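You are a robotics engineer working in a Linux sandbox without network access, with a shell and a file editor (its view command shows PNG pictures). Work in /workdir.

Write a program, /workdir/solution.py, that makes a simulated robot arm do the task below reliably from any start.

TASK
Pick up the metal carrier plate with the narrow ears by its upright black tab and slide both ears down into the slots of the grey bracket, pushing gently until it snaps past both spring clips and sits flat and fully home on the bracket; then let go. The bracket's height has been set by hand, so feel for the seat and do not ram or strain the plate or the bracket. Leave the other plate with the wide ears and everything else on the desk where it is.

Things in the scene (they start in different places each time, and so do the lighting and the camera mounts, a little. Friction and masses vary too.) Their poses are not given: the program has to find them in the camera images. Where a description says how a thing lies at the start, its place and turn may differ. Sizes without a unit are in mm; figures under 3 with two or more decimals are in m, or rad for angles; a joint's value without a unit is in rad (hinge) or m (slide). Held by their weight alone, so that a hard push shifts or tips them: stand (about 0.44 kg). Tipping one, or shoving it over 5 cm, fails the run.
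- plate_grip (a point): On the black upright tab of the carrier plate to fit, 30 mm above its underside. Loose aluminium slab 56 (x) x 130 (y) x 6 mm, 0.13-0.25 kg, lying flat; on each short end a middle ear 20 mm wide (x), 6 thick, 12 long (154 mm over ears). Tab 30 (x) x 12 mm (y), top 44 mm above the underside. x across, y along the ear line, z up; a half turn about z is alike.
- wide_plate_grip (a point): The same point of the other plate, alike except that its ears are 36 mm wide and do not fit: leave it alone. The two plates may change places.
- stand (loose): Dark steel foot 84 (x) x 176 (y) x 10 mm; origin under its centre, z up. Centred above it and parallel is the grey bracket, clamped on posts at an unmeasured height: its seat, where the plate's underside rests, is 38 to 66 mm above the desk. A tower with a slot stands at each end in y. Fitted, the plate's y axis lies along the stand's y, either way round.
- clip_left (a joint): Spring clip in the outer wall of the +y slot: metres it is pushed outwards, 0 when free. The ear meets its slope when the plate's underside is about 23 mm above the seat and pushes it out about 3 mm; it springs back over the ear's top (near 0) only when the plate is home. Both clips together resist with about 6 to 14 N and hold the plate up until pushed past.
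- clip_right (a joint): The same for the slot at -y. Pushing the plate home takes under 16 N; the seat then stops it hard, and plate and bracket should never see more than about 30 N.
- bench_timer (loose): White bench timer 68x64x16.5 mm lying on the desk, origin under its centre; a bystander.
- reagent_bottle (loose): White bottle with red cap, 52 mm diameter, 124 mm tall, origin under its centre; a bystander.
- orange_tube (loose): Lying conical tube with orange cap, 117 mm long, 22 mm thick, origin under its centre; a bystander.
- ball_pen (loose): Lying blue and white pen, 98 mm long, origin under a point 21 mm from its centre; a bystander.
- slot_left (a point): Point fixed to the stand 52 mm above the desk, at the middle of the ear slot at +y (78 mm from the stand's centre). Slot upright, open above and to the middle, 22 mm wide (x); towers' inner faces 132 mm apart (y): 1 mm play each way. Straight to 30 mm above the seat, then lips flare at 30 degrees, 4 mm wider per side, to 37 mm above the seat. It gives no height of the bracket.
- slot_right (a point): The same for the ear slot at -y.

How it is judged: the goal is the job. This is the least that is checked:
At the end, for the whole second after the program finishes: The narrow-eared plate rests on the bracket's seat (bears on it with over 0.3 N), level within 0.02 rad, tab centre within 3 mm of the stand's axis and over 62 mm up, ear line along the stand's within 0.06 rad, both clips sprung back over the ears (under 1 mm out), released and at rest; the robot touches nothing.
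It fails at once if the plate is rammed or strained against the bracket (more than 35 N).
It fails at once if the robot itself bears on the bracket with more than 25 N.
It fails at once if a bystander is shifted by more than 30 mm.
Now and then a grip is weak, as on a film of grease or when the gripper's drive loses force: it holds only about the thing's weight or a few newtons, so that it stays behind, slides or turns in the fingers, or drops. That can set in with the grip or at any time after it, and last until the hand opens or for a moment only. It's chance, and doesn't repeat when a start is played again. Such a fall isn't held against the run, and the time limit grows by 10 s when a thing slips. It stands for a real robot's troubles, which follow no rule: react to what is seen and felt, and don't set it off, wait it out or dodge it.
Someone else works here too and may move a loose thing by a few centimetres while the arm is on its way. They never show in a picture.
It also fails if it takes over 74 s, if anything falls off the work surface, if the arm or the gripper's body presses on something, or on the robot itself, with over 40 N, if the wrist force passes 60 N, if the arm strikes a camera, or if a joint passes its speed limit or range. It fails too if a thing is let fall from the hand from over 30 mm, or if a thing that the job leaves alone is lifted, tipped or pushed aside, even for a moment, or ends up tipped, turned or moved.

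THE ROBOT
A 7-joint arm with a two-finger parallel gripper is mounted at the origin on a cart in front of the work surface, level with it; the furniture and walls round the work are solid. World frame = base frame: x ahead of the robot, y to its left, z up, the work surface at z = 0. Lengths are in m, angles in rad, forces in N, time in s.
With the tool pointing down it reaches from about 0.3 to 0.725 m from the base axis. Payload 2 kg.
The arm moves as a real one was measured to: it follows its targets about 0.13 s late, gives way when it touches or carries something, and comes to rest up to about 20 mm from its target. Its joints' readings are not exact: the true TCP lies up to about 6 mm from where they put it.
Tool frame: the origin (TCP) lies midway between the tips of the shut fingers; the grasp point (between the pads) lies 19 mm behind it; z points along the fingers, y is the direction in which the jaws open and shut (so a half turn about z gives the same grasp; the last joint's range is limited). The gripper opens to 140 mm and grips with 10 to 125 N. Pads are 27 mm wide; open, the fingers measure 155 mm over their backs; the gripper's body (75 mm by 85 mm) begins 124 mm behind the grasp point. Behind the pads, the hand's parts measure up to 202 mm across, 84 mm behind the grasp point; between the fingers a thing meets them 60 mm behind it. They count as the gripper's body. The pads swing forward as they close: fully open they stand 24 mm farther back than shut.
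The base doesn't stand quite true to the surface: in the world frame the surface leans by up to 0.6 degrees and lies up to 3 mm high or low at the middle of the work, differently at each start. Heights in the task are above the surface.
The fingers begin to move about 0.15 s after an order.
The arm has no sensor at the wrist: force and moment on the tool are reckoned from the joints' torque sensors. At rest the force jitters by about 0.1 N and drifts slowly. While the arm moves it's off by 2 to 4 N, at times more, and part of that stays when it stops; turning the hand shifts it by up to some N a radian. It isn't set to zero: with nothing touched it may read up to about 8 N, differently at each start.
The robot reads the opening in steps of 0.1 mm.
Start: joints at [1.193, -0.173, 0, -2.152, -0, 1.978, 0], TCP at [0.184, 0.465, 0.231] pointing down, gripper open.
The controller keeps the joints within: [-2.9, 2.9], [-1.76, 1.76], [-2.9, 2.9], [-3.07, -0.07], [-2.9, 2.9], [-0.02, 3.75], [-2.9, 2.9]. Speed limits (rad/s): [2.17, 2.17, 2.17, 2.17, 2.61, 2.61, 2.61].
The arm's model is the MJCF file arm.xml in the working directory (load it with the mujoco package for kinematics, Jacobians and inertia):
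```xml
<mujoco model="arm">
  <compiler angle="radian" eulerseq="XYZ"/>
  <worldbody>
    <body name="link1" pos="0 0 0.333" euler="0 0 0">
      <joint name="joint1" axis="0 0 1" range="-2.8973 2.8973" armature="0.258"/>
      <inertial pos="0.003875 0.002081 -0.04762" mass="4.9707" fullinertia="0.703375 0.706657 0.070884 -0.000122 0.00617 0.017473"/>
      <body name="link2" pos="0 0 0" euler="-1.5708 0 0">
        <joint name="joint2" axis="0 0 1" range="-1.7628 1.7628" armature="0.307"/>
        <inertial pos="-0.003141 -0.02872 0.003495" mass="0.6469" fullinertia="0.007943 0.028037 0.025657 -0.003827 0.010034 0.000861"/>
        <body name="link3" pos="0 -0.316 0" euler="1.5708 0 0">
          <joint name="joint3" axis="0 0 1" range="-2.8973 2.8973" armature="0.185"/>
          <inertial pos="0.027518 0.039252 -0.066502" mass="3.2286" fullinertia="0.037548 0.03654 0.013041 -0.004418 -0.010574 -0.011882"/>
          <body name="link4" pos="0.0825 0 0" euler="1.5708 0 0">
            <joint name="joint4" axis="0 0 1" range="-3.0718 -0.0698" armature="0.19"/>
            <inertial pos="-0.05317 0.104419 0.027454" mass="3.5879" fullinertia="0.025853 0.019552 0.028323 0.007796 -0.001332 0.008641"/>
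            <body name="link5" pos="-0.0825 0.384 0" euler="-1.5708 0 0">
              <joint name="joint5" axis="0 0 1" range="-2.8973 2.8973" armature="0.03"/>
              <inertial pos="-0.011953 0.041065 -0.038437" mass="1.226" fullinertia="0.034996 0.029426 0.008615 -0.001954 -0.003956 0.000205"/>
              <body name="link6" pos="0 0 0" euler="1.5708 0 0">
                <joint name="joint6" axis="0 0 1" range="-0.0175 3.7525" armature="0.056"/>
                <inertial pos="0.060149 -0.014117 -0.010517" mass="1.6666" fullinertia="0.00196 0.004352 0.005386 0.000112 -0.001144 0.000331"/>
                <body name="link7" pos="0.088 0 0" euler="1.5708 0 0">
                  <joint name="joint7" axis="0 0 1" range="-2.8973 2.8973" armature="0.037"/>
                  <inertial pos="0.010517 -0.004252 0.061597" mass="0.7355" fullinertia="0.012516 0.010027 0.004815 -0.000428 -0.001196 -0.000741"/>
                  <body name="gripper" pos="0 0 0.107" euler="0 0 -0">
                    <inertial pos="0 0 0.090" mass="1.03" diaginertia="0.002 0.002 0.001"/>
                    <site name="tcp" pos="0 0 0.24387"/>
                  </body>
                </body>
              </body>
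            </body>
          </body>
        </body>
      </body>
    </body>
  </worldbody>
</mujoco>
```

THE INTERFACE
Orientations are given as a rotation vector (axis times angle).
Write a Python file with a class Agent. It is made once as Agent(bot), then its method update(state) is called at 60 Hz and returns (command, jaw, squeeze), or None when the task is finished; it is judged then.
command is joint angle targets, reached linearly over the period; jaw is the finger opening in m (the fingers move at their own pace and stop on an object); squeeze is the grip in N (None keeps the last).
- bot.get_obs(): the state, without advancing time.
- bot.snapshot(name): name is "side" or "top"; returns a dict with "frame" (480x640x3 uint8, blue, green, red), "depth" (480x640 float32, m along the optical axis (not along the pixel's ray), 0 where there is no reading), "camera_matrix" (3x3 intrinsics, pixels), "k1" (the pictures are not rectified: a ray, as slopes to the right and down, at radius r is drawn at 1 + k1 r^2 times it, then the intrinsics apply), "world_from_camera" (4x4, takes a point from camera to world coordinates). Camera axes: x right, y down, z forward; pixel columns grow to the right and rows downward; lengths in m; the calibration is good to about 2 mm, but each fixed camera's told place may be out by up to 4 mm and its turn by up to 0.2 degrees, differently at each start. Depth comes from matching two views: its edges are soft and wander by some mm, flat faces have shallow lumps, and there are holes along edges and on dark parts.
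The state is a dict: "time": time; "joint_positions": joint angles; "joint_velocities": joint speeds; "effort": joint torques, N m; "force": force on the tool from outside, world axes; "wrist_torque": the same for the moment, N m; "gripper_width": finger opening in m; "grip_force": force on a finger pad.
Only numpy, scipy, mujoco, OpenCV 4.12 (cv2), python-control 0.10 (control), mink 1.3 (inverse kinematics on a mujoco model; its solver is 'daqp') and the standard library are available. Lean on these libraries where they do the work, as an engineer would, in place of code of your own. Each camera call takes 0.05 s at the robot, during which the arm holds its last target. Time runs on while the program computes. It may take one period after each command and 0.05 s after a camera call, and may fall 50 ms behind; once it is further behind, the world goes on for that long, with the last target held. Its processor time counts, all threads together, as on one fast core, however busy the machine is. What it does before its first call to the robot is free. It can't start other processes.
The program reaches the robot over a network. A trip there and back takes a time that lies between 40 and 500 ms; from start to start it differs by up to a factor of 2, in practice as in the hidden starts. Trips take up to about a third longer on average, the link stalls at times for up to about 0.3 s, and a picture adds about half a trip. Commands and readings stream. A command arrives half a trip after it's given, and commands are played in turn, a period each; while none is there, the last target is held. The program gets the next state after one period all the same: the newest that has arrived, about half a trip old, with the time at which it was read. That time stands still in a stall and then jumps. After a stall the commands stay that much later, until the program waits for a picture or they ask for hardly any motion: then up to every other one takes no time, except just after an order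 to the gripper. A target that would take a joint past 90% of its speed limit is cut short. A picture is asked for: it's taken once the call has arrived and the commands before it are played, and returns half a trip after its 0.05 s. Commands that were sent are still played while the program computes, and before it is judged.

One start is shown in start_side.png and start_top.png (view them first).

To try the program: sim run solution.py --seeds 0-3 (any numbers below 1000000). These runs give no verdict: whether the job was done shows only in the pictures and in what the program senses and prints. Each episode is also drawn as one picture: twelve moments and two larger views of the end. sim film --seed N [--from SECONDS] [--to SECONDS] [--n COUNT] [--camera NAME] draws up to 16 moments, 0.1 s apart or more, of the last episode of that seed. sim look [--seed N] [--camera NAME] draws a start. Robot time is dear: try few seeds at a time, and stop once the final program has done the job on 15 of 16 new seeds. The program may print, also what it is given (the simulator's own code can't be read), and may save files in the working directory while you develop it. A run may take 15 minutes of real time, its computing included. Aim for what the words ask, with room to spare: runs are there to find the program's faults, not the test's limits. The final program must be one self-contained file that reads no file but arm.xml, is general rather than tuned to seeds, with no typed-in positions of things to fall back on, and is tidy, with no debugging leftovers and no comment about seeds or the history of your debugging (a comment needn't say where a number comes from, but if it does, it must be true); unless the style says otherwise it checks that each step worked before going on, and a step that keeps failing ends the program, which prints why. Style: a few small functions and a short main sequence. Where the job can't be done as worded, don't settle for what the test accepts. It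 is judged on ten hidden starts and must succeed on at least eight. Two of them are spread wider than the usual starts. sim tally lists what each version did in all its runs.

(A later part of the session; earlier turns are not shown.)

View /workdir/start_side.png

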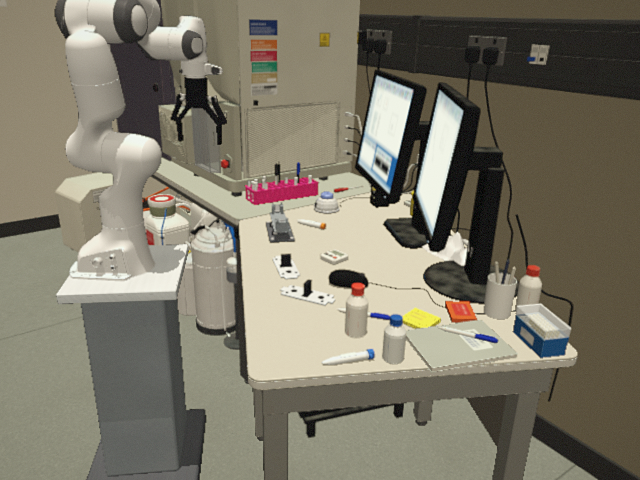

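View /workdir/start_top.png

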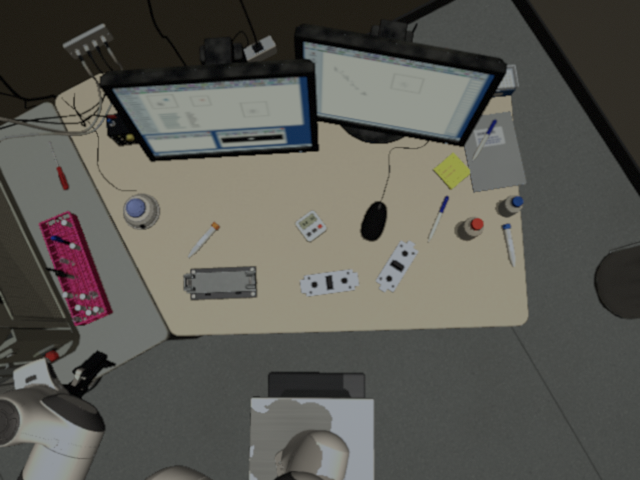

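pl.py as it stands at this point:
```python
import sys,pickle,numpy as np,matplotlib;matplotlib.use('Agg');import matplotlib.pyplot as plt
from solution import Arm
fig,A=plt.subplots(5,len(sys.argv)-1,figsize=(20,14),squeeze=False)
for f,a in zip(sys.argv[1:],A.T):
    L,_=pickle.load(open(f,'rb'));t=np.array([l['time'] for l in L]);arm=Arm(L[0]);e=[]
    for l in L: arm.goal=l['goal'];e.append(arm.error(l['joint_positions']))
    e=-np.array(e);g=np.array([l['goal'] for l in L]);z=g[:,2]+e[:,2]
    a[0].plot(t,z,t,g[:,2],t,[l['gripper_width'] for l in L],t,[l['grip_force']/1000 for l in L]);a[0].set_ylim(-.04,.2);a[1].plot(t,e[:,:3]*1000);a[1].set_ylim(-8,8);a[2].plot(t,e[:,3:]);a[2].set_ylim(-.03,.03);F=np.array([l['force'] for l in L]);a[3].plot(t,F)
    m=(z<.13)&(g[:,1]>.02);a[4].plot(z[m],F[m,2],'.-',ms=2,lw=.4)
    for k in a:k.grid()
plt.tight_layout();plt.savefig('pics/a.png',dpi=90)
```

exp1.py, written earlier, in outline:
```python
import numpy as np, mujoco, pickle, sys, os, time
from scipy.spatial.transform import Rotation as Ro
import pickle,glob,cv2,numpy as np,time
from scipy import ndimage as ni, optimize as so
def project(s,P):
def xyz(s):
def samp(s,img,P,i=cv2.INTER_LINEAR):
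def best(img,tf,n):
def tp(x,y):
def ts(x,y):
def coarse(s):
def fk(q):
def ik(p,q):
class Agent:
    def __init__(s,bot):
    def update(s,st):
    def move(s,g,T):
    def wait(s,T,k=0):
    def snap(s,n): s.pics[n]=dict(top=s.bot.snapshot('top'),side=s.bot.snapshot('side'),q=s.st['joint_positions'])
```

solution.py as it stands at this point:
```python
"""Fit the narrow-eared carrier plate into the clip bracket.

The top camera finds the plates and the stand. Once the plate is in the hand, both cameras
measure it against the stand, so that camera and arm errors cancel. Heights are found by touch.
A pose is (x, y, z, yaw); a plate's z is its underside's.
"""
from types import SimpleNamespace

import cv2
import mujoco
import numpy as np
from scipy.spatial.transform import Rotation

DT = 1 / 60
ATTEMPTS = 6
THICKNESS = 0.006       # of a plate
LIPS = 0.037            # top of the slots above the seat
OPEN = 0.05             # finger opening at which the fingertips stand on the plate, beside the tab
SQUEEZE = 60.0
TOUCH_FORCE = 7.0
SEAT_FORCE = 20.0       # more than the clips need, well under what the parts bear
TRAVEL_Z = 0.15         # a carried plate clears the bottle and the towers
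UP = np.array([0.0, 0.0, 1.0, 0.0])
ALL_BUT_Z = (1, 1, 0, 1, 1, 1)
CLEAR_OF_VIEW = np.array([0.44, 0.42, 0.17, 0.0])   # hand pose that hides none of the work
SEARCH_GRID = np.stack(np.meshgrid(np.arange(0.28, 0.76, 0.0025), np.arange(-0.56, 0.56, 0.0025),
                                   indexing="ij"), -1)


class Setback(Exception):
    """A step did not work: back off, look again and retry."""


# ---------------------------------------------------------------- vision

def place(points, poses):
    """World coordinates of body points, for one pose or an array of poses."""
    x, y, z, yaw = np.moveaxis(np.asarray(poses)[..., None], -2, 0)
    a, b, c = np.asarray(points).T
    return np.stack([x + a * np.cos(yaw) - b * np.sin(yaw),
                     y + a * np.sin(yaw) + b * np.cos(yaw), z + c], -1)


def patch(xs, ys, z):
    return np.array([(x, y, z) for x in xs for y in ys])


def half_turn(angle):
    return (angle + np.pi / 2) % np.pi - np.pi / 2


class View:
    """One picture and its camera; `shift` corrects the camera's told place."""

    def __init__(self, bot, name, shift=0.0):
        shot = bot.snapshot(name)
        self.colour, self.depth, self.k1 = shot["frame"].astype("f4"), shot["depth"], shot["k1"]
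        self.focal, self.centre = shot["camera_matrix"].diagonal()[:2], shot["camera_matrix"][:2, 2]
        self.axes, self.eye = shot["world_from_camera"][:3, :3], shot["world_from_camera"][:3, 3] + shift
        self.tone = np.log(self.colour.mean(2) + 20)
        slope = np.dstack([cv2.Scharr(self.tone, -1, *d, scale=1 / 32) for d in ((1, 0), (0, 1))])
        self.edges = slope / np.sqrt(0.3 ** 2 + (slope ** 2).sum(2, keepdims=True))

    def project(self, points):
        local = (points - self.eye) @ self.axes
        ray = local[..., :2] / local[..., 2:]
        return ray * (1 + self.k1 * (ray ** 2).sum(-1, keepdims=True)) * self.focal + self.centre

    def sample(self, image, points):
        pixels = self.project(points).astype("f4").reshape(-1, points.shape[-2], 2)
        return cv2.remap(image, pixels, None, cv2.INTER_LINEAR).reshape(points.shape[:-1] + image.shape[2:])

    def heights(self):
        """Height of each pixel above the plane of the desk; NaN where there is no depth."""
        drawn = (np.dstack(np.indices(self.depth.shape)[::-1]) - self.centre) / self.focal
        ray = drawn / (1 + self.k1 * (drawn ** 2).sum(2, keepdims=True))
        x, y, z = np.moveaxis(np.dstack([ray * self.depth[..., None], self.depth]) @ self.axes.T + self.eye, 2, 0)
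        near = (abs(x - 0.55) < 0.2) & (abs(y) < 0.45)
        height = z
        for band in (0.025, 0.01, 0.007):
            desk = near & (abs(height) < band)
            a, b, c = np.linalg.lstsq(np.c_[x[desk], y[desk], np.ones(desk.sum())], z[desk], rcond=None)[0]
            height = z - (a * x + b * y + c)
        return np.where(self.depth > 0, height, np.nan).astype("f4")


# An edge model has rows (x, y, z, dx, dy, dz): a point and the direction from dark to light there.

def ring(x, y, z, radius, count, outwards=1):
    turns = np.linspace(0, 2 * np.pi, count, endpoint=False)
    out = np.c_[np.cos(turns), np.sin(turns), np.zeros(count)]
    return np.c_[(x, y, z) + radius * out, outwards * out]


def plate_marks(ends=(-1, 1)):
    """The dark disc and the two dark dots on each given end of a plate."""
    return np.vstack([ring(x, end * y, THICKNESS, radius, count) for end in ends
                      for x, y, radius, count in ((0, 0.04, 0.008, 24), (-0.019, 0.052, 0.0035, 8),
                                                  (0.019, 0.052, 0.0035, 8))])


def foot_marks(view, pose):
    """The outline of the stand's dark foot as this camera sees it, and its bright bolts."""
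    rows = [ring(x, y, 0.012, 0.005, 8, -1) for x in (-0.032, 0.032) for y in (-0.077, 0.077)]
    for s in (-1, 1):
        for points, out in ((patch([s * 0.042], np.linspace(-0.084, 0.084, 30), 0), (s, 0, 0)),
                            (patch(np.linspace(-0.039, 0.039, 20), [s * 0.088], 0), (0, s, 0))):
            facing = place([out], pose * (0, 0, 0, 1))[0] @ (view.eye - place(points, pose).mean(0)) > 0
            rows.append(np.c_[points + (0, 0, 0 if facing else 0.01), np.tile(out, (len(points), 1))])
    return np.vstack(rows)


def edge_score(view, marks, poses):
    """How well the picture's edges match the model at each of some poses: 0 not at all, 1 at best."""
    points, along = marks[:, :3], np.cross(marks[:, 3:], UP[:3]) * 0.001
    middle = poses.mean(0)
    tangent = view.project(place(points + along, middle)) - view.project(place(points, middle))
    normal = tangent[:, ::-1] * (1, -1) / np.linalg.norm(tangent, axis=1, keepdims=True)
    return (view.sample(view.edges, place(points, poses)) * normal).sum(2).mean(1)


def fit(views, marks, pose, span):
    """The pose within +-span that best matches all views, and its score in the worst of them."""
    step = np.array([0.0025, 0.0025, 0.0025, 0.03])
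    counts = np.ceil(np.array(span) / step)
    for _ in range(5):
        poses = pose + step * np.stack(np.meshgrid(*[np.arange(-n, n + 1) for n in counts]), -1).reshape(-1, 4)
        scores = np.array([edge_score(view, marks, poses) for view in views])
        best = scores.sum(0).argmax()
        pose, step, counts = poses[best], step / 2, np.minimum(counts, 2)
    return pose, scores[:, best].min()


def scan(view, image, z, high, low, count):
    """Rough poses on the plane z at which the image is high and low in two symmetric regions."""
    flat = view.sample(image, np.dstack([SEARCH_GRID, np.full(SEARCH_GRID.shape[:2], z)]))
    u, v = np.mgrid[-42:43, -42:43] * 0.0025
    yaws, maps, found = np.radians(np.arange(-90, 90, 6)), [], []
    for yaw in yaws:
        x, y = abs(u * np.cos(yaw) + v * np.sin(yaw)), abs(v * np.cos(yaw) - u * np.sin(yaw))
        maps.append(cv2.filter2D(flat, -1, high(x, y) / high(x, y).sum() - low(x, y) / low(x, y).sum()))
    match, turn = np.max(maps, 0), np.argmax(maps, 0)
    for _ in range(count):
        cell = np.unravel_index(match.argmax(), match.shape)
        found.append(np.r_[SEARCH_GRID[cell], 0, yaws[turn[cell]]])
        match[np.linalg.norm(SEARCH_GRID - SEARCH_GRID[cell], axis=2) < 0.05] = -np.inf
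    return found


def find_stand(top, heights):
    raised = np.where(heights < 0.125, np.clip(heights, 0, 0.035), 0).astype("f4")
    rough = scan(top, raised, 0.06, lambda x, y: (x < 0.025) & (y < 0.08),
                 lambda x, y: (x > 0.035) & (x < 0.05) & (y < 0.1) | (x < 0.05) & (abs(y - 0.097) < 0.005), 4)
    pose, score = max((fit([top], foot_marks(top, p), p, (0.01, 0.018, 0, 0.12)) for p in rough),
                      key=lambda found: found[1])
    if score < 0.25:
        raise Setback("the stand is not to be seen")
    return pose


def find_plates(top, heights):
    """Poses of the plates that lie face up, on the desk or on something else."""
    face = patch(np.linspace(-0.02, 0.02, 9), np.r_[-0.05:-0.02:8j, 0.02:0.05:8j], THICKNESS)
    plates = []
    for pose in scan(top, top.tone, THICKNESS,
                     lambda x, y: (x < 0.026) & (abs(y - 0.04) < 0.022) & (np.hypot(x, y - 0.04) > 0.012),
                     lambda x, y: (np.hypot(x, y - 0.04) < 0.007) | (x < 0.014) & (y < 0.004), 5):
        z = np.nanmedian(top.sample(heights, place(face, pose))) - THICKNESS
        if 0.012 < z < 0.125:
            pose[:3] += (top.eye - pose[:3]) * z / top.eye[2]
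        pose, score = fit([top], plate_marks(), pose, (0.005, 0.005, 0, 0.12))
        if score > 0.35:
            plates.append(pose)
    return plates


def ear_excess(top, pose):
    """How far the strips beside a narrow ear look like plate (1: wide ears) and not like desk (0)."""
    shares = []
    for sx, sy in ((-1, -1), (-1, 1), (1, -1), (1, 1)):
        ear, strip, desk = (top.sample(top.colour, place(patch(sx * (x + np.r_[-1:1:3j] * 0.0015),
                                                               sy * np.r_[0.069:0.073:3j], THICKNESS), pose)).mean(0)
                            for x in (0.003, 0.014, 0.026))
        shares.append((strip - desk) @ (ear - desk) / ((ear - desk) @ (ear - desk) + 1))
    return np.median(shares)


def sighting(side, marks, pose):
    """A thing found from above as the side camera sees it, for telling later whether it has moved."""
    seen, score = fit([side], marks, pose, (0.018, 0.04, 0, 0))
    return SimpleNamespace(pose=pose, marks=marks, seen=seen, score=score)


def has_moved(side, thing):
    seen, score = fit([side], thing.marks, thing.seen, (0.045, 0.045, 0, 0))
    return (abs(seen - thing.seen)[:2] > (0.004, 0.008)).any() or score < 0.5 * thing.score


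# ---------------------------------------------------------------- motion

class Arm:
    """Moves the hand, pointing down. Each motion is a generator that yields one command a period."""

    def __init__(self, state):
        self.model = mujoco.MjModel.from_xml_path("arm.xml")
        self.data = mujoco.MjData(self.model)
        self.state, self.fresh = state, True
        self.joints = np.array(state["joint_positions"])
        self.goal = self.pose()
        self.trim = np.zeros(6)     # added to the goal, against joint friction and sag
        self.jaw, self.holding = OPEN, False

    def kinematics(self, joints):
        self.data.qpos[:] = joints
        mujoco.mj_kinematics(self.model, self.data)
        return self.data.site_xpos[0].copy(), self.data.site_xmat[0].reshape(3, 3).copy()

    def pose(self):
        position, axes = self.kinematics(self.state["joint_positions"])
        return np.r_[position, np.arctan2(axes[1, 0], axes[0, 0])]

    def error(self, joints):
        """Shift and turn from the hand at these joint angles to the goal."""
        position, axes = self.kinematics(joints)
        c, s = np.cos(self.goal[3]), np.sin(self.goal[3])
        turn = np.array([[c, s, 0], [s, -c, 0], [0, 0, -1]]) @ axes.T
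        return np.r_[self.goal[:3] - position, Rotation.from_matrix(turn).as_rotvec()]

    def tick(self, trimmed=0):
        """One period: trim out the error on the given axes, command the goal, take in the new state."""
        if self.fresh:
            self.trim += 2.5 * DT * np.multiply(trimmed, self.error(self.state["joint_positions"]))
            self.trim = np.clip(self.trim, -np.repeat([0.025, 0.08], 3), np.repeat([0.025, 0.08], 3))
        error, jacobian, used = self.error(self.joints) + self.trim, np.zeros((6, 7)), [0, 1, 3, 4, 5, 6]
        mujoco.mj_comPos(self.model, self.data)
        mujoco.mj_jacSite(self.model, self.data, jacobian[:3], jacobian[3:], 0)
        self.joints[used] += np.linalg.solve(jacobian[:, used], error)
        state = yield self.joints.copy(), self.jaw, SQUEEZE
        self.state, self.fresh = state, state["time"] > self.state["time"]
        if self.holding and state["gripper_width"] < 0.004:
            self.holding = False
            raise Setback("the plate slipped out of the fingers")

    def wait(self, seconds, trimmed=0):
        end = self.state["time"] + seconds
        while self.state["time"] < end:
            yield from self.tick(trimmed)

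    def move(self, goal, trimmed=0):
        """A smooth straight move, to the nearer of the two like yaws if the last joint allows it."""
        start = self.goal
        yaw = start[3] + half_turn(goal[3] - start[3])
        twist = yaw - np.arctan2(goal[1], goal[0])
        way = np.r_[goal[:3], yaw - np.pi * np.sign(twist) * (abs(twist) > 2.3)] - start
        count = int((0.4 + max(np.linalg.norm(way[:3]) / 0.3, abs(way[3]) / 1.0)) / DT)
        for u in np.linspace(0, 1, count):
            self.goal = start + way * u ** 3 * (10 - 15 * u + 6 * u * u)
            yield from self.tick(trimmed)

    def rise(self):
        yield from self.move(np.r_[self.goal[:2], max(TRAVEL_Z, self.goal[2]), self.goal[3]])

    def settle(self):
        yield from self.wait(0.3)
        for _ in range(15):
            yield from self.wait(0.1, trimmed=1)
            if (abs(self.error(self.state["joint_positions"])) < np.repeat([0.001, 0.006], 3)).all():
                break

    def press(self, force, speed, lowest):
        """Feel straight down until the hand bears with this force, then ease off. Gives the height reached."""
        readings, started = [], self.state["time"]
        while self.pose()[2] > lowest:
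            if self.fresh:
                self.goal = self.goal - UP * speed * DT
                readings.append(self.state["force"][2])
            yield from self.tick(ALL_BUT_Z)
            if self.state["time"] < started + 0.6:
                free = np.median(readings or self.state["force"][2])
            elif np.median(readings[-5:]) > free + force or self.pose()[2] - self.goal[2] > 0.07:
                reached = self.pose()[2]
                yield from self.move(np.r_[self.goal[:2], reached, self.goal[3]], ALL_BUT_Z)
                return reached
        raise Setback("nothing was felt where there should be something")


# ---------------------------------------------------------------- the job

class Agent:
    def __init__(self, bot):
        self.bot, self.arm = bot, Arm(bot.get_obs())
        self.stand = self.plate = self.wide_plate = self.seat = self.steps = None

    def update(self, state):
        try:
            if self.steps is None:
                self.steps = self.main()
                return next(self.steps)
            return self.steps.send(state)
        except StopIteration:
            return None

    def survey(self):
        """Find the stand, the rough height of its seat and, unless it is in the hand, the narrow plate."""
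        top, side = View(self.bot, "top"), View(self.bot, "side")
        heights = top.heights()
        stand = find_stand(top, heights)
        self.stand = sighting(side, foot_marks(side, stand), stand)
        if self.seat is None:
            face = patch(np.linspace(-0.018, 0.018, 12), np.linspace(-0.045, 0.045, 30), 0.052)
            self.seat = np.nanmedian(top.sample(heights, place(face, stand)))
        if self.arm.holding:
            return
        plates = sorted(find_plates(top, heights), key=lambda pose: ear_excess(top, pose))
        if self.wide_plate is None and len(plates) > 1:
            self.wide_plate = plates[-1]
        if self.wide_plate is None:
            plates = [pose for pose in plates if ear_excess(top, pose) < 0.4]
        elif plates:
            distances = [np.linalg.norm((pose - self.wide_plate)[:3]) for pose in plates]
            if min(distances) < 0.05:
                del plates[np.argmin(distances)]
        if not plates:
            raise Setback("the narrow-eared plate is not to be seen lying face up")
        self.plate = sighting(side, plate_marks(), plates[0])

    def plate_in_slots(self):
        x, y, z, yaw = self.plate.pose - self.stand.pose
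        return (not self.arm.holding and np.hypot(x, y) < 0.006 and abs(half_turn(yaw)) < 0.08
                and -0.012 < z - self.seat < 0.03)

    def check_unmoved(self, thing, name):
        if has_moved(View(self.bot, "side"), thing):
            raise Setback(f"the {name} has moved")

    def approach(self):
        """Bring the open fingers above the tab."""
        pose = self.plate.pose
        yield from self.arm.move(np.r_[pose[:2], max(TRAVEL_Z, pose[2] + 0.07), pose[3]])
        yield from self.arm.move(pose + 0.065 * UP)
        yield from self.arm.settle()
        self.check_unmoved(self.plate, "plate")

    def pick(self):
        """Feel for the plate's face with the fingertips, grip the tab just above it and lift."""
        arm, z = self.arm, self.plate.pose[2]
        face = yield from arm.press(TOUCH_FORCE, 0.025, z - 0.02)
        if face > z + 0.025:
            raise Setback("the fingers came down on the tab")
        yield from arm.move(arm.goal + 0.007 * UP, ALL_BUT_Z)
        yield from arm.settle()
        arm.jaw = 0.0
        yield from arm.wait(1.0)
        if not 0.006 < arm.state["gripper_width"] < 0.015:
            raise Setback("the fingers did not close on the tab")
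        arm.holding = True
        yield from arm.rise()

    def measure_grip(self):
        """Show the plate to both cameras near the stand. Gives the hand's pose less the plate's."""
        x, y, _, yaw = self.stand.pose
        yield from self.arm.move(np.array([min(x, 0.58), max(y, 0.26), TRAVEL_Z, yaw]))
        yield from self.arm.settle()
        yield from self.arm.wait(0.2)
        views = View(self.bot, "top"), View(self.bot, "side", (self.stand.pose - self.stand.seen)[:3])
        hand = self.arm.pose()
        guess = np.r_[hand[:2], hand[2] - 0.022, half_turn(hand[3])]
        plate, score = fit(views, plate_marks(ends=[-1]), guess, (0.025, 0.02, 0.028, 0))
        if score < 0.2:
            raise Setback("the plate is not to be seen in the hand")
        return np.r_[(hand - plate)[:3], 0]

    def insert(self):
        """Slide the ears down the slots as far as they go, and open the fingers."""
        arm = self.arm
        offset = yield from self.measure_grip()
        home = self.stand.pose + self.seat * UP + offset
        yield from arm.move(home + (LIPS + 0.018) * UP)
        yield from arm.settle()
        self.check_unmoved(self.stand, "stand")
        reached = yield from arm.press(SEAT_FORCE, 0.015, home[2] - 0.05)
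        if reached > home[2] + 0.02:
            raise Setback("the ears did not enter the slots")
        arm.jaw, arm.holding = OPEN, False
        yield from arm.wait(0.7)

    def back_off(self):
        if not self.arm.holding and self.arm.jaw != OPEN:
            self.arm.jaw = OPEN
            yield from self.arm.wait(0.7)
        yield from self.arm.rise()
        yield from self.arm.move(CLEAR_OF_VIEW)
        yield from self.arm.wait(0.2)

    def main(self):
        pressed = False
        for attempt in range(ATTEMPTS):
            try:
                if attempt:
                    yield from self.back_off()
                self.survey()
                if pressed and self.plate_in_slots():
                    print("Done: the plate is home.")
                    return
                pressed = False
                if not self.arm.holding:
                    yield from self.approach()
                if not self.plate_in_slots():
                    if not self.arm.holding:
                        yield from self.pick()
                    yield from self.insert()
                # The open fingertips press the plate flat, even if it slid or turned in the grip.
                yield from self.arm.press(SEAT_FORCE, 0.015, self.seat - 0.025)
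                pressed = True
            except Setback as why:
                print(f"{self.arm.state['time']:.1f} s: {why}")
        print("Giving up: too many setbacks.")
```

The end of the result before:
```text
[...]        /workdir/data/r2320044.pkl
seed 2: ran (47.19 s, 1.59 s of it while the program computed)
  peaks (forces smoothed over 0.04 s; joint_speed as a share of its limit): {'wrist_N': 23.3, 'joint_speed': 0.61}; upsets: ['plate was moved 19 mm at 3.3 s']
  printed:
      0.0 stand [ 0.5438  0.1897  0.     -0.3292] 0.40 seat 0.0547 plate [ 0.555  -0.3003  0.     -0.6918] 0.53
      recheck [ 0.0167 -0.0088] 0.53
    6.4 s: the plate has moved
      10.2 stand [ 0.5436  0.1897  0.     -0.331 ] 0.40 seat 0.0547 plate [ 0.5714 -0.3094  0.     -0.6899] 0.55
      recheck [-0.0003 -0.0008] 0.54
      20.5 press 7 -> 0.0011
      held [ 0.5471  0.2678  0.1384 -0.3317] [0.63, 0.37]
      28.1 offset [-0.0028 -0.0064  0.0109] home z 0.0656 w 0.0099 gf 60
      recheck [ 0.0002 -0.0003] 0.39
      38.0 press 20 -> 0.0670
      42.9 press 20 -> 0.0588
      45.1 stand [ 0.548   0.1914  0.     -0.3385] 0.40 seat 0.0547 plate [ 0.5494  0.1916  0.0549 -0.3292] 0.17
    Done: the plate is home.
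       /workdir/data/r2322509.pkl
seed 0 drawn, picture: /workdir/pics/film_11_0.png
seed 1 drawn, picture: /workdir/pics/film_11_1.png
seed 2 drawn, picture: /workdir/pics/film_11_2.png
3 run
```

```bash
cd /workdir; python pl.py data/r2319711.pkl data/r2320044.pkl data/r2322509.pkl
```

View /workdir/pics/a.png

View /workdir/pics/film_11_0.png

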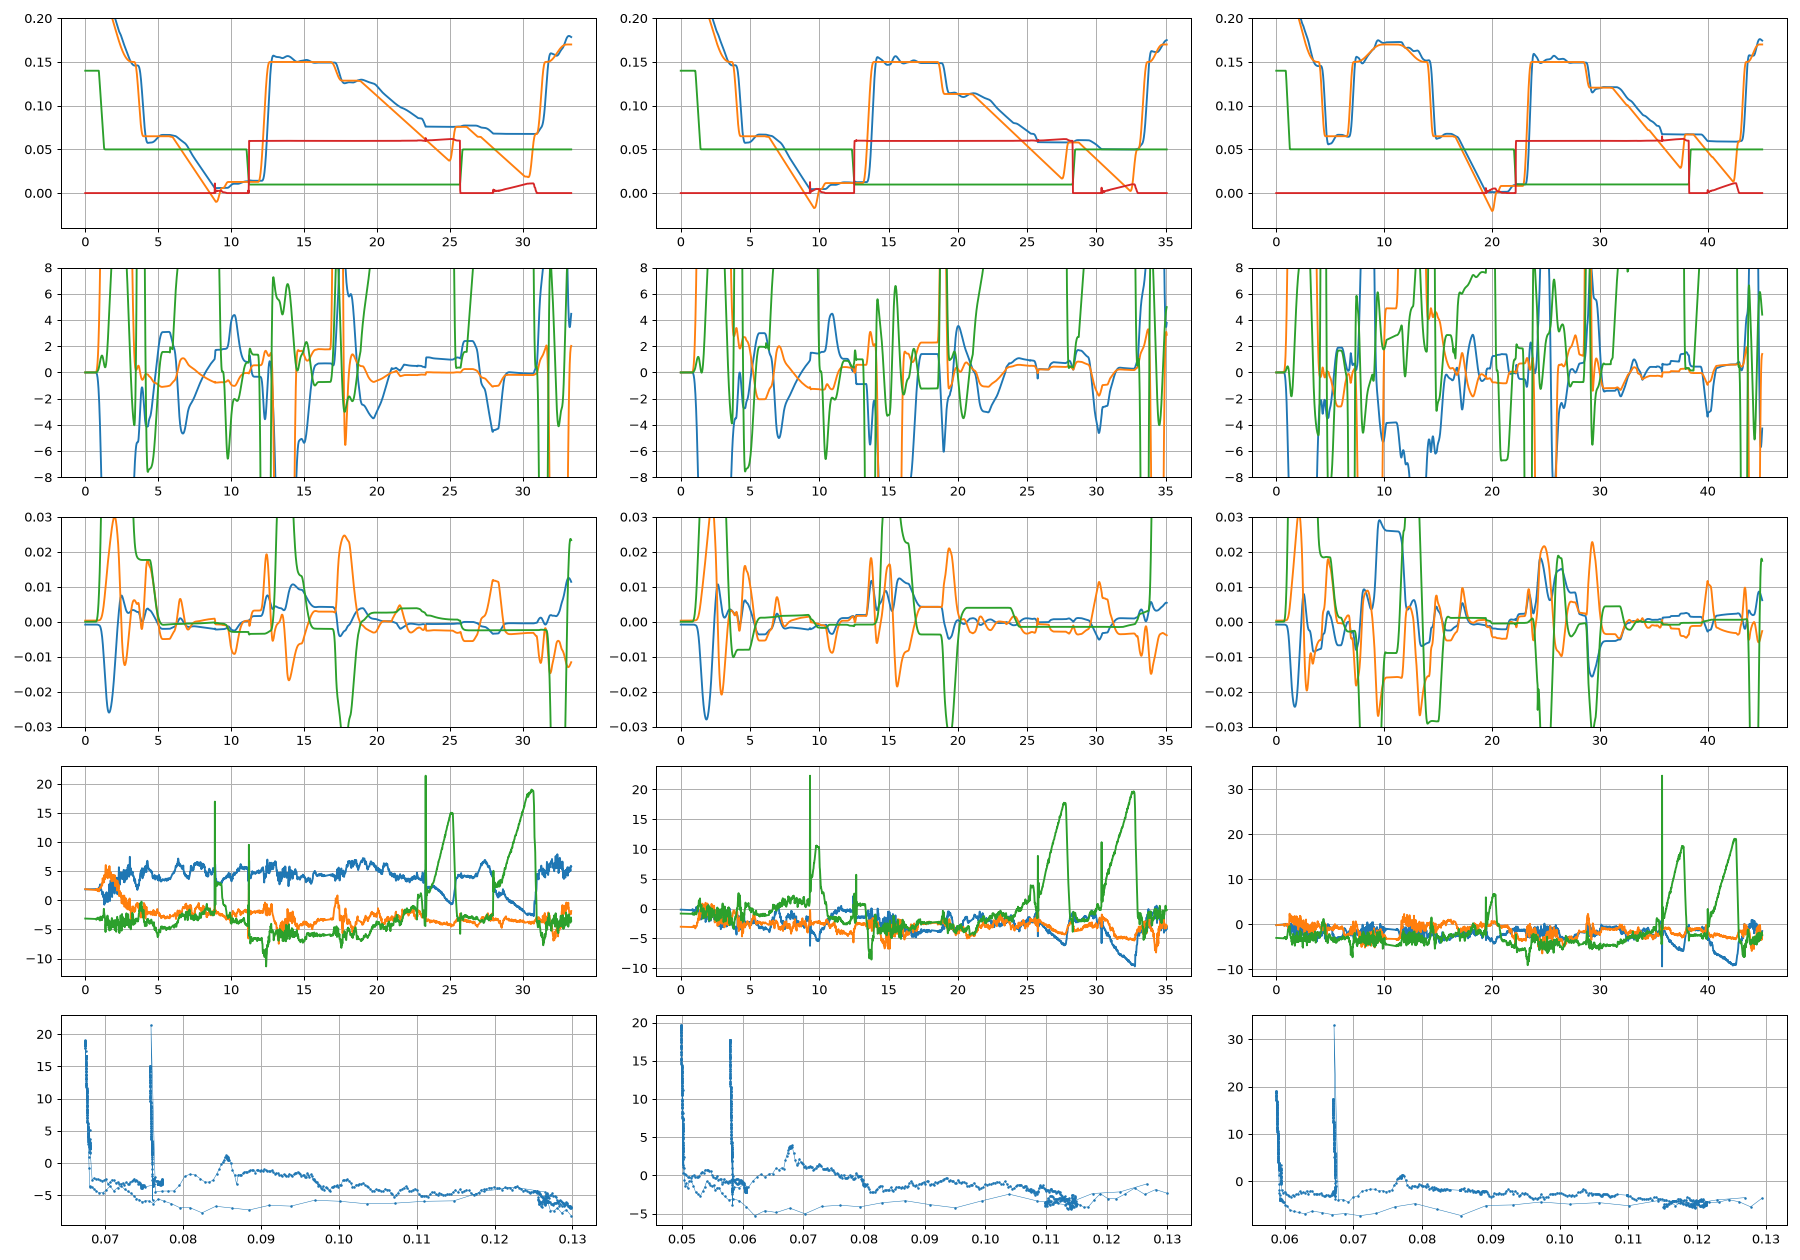

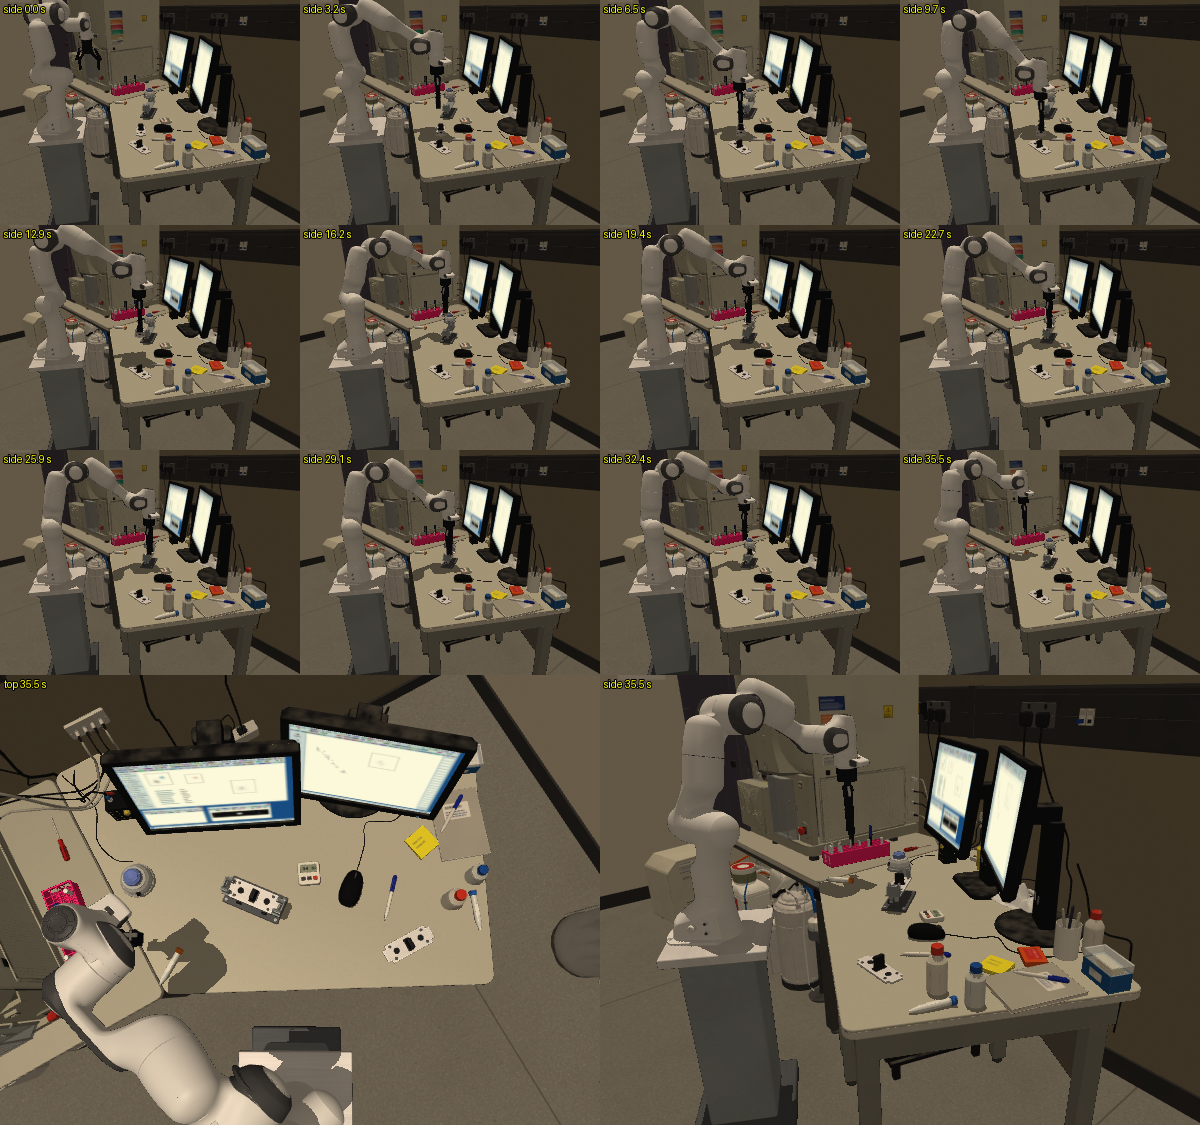

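```bash
cd /workdir; cat > k.py <<'E'
import pickle,numpy as np,glob
from exp1 import fk
import matplotlib;matplotlib.use('Agg');import matplotlib.pyplot as plt
np.set_printoptions(precision=3,suppress=True,linewidth=200)
fig,A=plt.subplots(3,3,figsize=(18,12))
for f,a in zip(sorted(glob.glob('data/r*.pkl')),A.T):
    L,_=pickle.load(open(f,'rb'));t=np.array([l['time'] for l in L]);q=np.array([l['joint_positions'] for l in L]);c=np.array([l['cmd'] for l in L]);W=np.array([np.r_[l['force'],l['wrist_torque']] for l in L])
    z=np.array([fk(x)[0][2] for x in q]);v=np.array([(fk(l['joint_positions'])[2]@l['joint_velocities'])[2] for l in L]);g=np.array([l['goal'] for l in L]);w=np.array([l['gripper_width'] for l in L])
    idx=np.where((w<.02)&(g[:,1]>.05)&(z<.1))[0];i=idx[np.argmin(v[idx])];s=slice(i-40,i+25)
    a[0].plot(t[s],v[s],'.-');a[1].plot(t[s],W[s,2],'.-');a[2].plot(t[s],z[s],'.-')
    for k in a:k.grid()
    j=idx[np.argmin(g[idx,2])];i0=i+25;j-=5
    J=fk(q[j])[2];dq=(q[j]-c[j-6])-(q[i0]-c[i0-6]);dW=W[j]-W[i0]
    print('dx',J@dq*1000,'\n meas',dW)
    for Kq,Kx in(([40,30,50,25,35,25,10],[400,400,400,15,15,15]),([40,30,50,25,35,25,10],[750,750,750,15,15,15])):
        K=np.diag(Kq)+J.T@np.diag(Kx)@J;print(' model',np.linalg.pinv(J.T)@K@dq, 'C',(J@np.linalg.solve(K,J.T))[:,2]*1000)
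plt.savefig('pics/a.png',dpi=80)
E
python k.py
```

View /workdir/pics/a.png

```text
dx [ 2.242 -0.087 16.591 -1.716 -6.842  2.455] 
 meas [-2.152 -0.707 10.673 -0.148  0.83   0.036]
 model [ 0.988  0.05   9.528 -0.415  0.861  0.032] C [ 0.344  0.066  1.858  0.298 -1.539  0.   ]
 model [ 1.773  0.02  15.335 -0.415  0.861  0.032] C [ 0.131  0.025  1.116  0.154 -0.798  0.   ]
dx [ 1.473  1.161 18.56   2.179 -7.663 -4.212] 
 meas [-2.446 -1.699 11.327 -0.375  0.922 -0.035]
 model [-0.142  0.362 10.437 -0.405  0.501 -0.128] C [ 0.328  0.135  1.866  0.565 -1.37   0.   ]
 model [ 0.374  0.768 16.933 -0.405  0.501 -0.128] C [ 0.125  0.051  1.119  0.288 -0.699 -0.   ]
dx [ 2.043 -0.119 18.076  4.702 -6.394 -3.034] 
 meas [-2.776 -1.324 11.05  -0.323  0.861  0.013]
 model [ 0.272 -0.408 10.596  0.019  0.791 -0.022] C [ 0.35   0.119  1.811  0.505 -1.48  -0.   ]
 model [ 0.987 -0.45  16.923  0.019  0.791 -0.022] C [ 0.135  0.046  1.097  0.263 -0.769 -0.   ]
```

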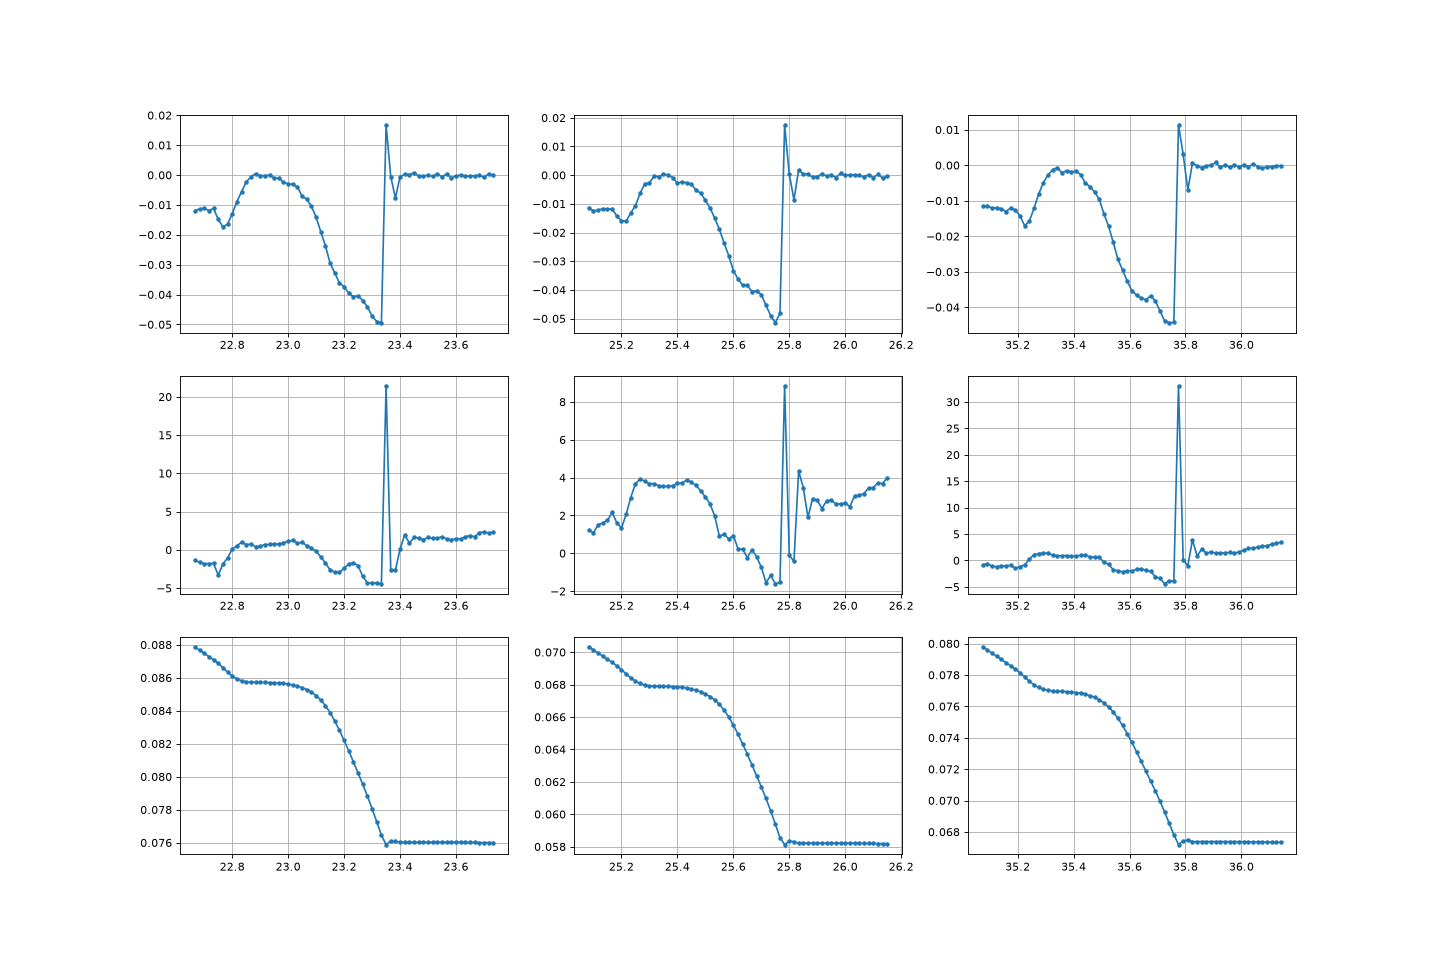

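```bash
cd /workdir; python - <<'E'
s=open('solution.py').read()
a=s.index("    def kinematics(self");b=s.index("# ---------------------------------------------------------------- the job")
s=s[:a]+'''    def kinematics(self, joints):
        """Position, axes and Jacobian of the hand."""
        self.data.qpos[:], jacobian = joints, np.zeros((6, 7))
        mujoco.mj_kinematics(self.model, self.data)
        mujoco.mj_comPos(self.model, self.data)
        mujoco.mj_jacSite(self.model, self.data, jacobian[:3], jacobian[3:], 0)
        return self.data.site_xpos[0].copy(), self.data.site_xmat[0].reshape(3, 3).copy(), jacobian

    def pose(self):
        position, axes, _ = self.kinematics(self.state["joint_positions"])
        return np.r_[position, np.arctan2(axes[1, 0], axes[0, 0])]

    def error(self, joints):
        """Shift and turn from the hand at these joint angles to the goal."""
        position, axes, _ = self.kinematics(joints)
        c, s = np.cos(self.goal[3]), np.sin(self.goal[3])
        turn = np.array([[c, s, 0], [s, -c, 0], [0, 0, -1]]) @ axes.T
        return np.r_[self.goal[:3] - position, Rotation.from_matrix(turn).as_rotvec()]

    def tick(self, trimmed=0, give=0):
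        """One period: trim the given axes towards the goal plus `give`, command, take in the new state."""
        if self.fresh:
            error = np.multiply(trimmed, self.error(self.state["joint_positions"]) + give)
            self.trim = np.clip(self.trim + 2.5 * DT * error, -MAX_TRIM, MAX_TRIM)
        jacobian = self.kinematics(self.joints)[2][:, DRIVEN]
        self.joints[DRIVEN] += np.linalg.solve(jacobian, self.error(self.joints) + self.trim)
        state = yield self.joints.copy(), self.jaw, SQUEEZE
        self.state, self.fresh = state, state["time"] > self.state["time"]
        if self.holding and state["gripper_width"] < 0.004:
            self.holding = False
            raise Setback("the plate slipped out of the fingers")

    def wait(self, seconds, trimmed=0):
        end = self.state["time"] + seconds
        while self.state["time"] < end:
            yield from self.tick(trimmed)

    def move(self, goal, trimmed=0):
        """A smooth straight move, to the nearer of the two like yaws if the last joint allows it."""
        start = self.goal
        yaw = start[3] + half_turn(goal[3] - start[3])
        twist = yaw - np.arctan2(goal[1], goal[0])
        way = np.r_[goal[:3], yaw - np.pi * np.sign(twist) * (abs(twist) > 2.3)] - start
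        count = int((0.4 + max(np.linalg.norm(way[:3]) / 0.3, abs(way[3]) / 1.0)) / DT)
        for u in np.linspace(0, 1, count):
            self.goal = start + way * u ** 3 * (10 - 15 * u + 6 * u * u)
            yield from self.tick(trimmed)

    def rise(self):
        yield from self.move(np.r_[self.goal[:2], max(TRAVEL_Z, self.goal[2]), self.goal[3]])

    def settle(self):
        yield from self.wait(0.3)
        for _ in range(12):
            yield from self.wait(0.1, trimmed=1)
            if (abs(self.error(self.state["joint_positions"])) < np.repeat([0.002, 0.008], 3)).all():
                break

    def press(self, force, speed, lowest):
        """Feel straight down until the hand bears with this force, then ease off. Gives the height reached.

        Under load the hand gives way sideways. When it runs ahead, as at a snap, the goal draws back.
        """
        readings, started, load = [self.state["force"]], self.state["time"], np.zeros(3)
        free, free_trim = readings[0], self.trim
        while load[2] < force:
            if self.pose()[2] < lowest or self.pose()[2] - self.goal[2] > 0.08:
                raise Setback("the hand did not feel what it should")
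            if self.fresh:
                sinking = -self.kinematics(self.state["joint_positions"])[2][2] @ self.state["joint_velocities"]
                self.goal = self.goal + UP * DT * (10 * max(0, sinking - speed - 0.007) - speed)
                readings.append(self.state["force"])
            if self.state["time"] < started + 0.7:
                free = np.median(readings, axis=0)
            load = np.median(readings[-5:], axis=0) - free
            if load[2] < 3:
                free_trim = self.trim
            yield from self.tick(ALL_BUT_Z, np.r_[0.002 * load * np.clip((load[2] - 3) / 4, 0, 1), 0, 0, 0])
        reached = self.pose()[2]
        for z, trim in zip(np.linspace(self.goal[2], reached, 30), np.linspace(self.trim, free_trim, 30)):
            self.goal[2], self.trim = z, trim
            yield from self.tick()
        return reached


'''+s[b:]
s=s.replace("CLEAR_OF_VIEW =","MAX_TRIM = np.repeat([0.03, 0.08], 3)\nDRIVEN = [0, 1, 3, 4, 5, 6]     # the third joint stays put, which keeps the elbow up\nCLEAR_OF_VIEW =")
s=s.replace("home[2] - 0.05)","self.seat - 0.02)").replace("arm.press(SEAT_FORCE, 0.015, self.seat - 0.02)","arm.press(SEAT_FORCE, 0.014, self.seat - 0.02)")
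open('solution.py','w').write(s)
E
rm data/r*; cat solution.py hook.py > dev.py; sim run dev.py --seeds 3-8
```

```text
seed 3: ran (44.25 s, 1.55 s of it while the program computed)
  peaks (forces smoothed over 0.04 s; joint_speed as a share of its limit): {'wrist_N': 20.4, 'joint_speed': 0.54}; upsets: ['plate was moved 25 mm at 2.4 s']
  printed:
      0.0 stand [0.507  0.2158 0.     0.0635] 0.44 seat 0.0401 plate [ 0.4941 -0.0516  0.     -0.789 ] 0.47
      recheck [-0.0122  0.0209] 0.44
    4.9 s: the plate has moved
      8.0 stand [0.507  0.2158 0.     0.0635] 0.43 seat 0.0401 plate [ 0.4813 -0.0302  0.     -0.7871] 0.46
      recheck [ 0.     -0.0005] 0.46
      16.4 press 7 -> 0.0004
      held [0.5058 0.2619 0.1321 0.0649] [0.64, 0.35]
      22.3 offset [ 0.0016 -0.0014  0.0173] home z 0.0574 w 0.0092 gf 65
      recheck [0.0011 0.0006] 0.38
      34.3 press 20 -> 0.0565
      39.8 press 20 -> 0.0416
      41.9 stand [0.5061 0.2145 0.     0.0635] 0.39 seat 0.0401 plate [0.5065 0.2144 0.0411 0.0562] 0.24
    Done: the plate is home.
       /workdir/data/r2338957.pkl
seed 4: ran (36.73 s, 1.3 s of it while the program computed)
  peaks (forces smoothed over 0.04 s; joint_speed as a share of its limit): {'wrist_N': 22.98, 'joint_speed': 0.83}
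  printed:
      0.0 stand [ 0.6369  0.1172  0.     -0.3385] 0.43 seat 0.0539 plate [ 0.4431 -0.1389  0.      1.4342] 0.55
      recheck [-0.0002  0.0003] 0.49
      8.6 press 7 -> 0.0075
      held [ 0.5726  0.2671  0.1351 -0.342 ] [0.64, 0.35]
      15.4 offset [ 0.0083 -0.007   0.0137] home z 0.0676 w 0.0098 gf 60
      recheck [-0.0006 -0.0014] 0.40
      27.2 press 20 -> 0.0700
      31.8 press 20 -> 0.0607
      34.3 stand [ 0.6375  0.1175  0.     -0.3367] 0.45 seat 0.0539 plate [ 0.6386  0.1177  0.0564 -0.3348] 0.21
    Done: the plate is home.
       /workdir/data/r2337637.pkl
seed 5: ran (37.73 s, 1.04 s of it while the program computed)
  peaks (forces smoothed over 0.04 s; joint_speed as a share of its limit): {'wrist_N': 21.05, 'joint_speed': 0.67}
  printed:
      0.0 stand [ 0.5555  0.2986  0.     -0.176 ] 0.50 seat 0.0413 plate [ 0.4088 -0.1791  0.      0.5852] 0.52
      recheck [0.     0.0003] 0.50
      9.7 press 7 -> 0.0015
      held [ 0.5506  0.3042  0.1404 -0.1789] [0.68, 0.3]
      16.4 offset [ 0.0058 -0.0047  0.0084] home z 0.0497 w 0.0099 gf 60
      recheck [ 0.     -0.0002] 0.47
      29.1 press 20 -> 0.0527
      33.5 press 20 -> 0.0447
      35.5 stand [ 0.5581  0.3023  0.     -0.1813] 0.44 seat 0.0413 plate [ 0.559   0.3019  0.0399 -0.1869] 0.14
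    Done: the plate is home.
       /workdir/data/r2338210.pkl
seed 6: ran (37.77 s, 1.32 s of it while the program computed)
  peaks (forces smoothed over 0.04 s; joint_speed as a share of its limit): {'wrist_N': 19.81, 'joint_speed': 0.67}
  printed:
      0.0 stand [ 0.6489  0.1364  0.     -0.0991] 0.47 seat 0.0657 plate [ 0.4527 -0.2564  0.     -1.0472] 0.63
      recheck [-0.0003  0.0002] 0.62
      9.5 press 7 -> 0.0065
      held [ 0.5783  0.2668  0.1363 -0.0994] [0.62, 0.38]
      16.2 offset [ 0.0025 -0.0045  0.0126] home z 0.0784 w 0.0099 gf 60
      recheck [0.0003 0.    ] 0.45
      28.0 press 20 -> 0.0789
      33.0 press 20 -> 0.0711
      35.5 stand [ 0.6497  0.1362  0.     -0.0991] 0.48 seat 0.0657 plate [ 0.6478  0.1361  0.0663 -0.0972] 0.13
    Done: the plate is home.
       /workdir/data/r2337809.pkl
seed 7: ran (38.0 s, 0.84 s of it while the program computed)
  peaks (forces smoothed over 0.04 s; joint_speed as a share of its limit): {'wrist_N': 20.01, 'joint_speed': 0.68}
  printed:
      0.0 stand [ 0.5931  0.2823  0.     -0.2185] 0.47 seat 0.0466 plate [ 0.5075 -0.4223  0.     -0.5648] 0.54
      recheck [0.0003 0.0003] 0.52
      10.4 press 7 -> 0.0018
      held [ 0.5777  0.291   0.1349 -0.2202] [0.67, 0.34]
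      18.8 offset [ 0.0037 -0.0078  0.0142] home z 0.0608 w 0.0098 gf 60
      recheck [-0.0005  0.0002] 0.44
      29.6 press 20 -> 0.0616
      33.9 press 20 -> 0.0538
      36.0 stand [ 0.5936  0.2823  0.     -0.2151] 0.46 seat 0.0466 plate [ 0.5945  0.2829  0.0453 -0.2132] 0.13
    Done: the plate is home.
       /workdir/data/r2344928.pkl
seed 8: ran (47.23 s, 1.72 s of it while the program computed)
  peaks (forces smoothed over 0.04 s; joint_speed as a share of its limit): {'wrist_N': 21.56, 'joint_speed': 0.87}; upsets: ['plate was moved 16 mm at 2.7 s']
  printed:
      0.0 stand [0.6566 0.1561 0.     0.2282] 0.37 seat 0.0637 plate [ 0.4439 -0.0416  0.     -1.12  ] 0.47
      recheck [0.0092 0.0145] 0.43
    5.3 s: the plate has moved
      8.8 stand [0.6566 0.1561 0.     0.2282] 0.37 seat 0.0637 plate [ 0.4527 -0.0286  0.     -1.1182] 0.48
      recheck [-0.0003  0.    ] 0.44
      17.1 press 7 -> 0.0037
      held [0.5812 0.2659 0.138  0.2295] [0.67, 0.34]
      23.4 offset [-0.0012 -0.0048  0.0112] home z 0.0749 w 0.0098 gf 60
      recheck [-0.0008  0.0005] 0.32
      37.1 press 20 -> 0.0738
      42.6 press 20 -> 0.0648
      45.0 stand [0.6597 0.1562 0.     0.2469] 0.37 seat 0.0637 plate [0.6604 0.1572 0.0629 0.2432] 0.20
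    Done: the plate is home.
       /workdir/data/r2347497.pkl
seed 3 drawn, picture: /workdir/pics/film_17_3.png
seed 4 drawn, picture: /workdir/pics/film_17_4.png
seed 5 drawn, picture: /workdir/pics/film_17_5.png
seed 6 drawn, picture: /workdir/pics/film_17_6.png
seed 7 drawn, picture: /workdir/pics/film_17_7.png
seed 8 drawn, picture: /workdir/pics/film_17_8.png
6 run
```

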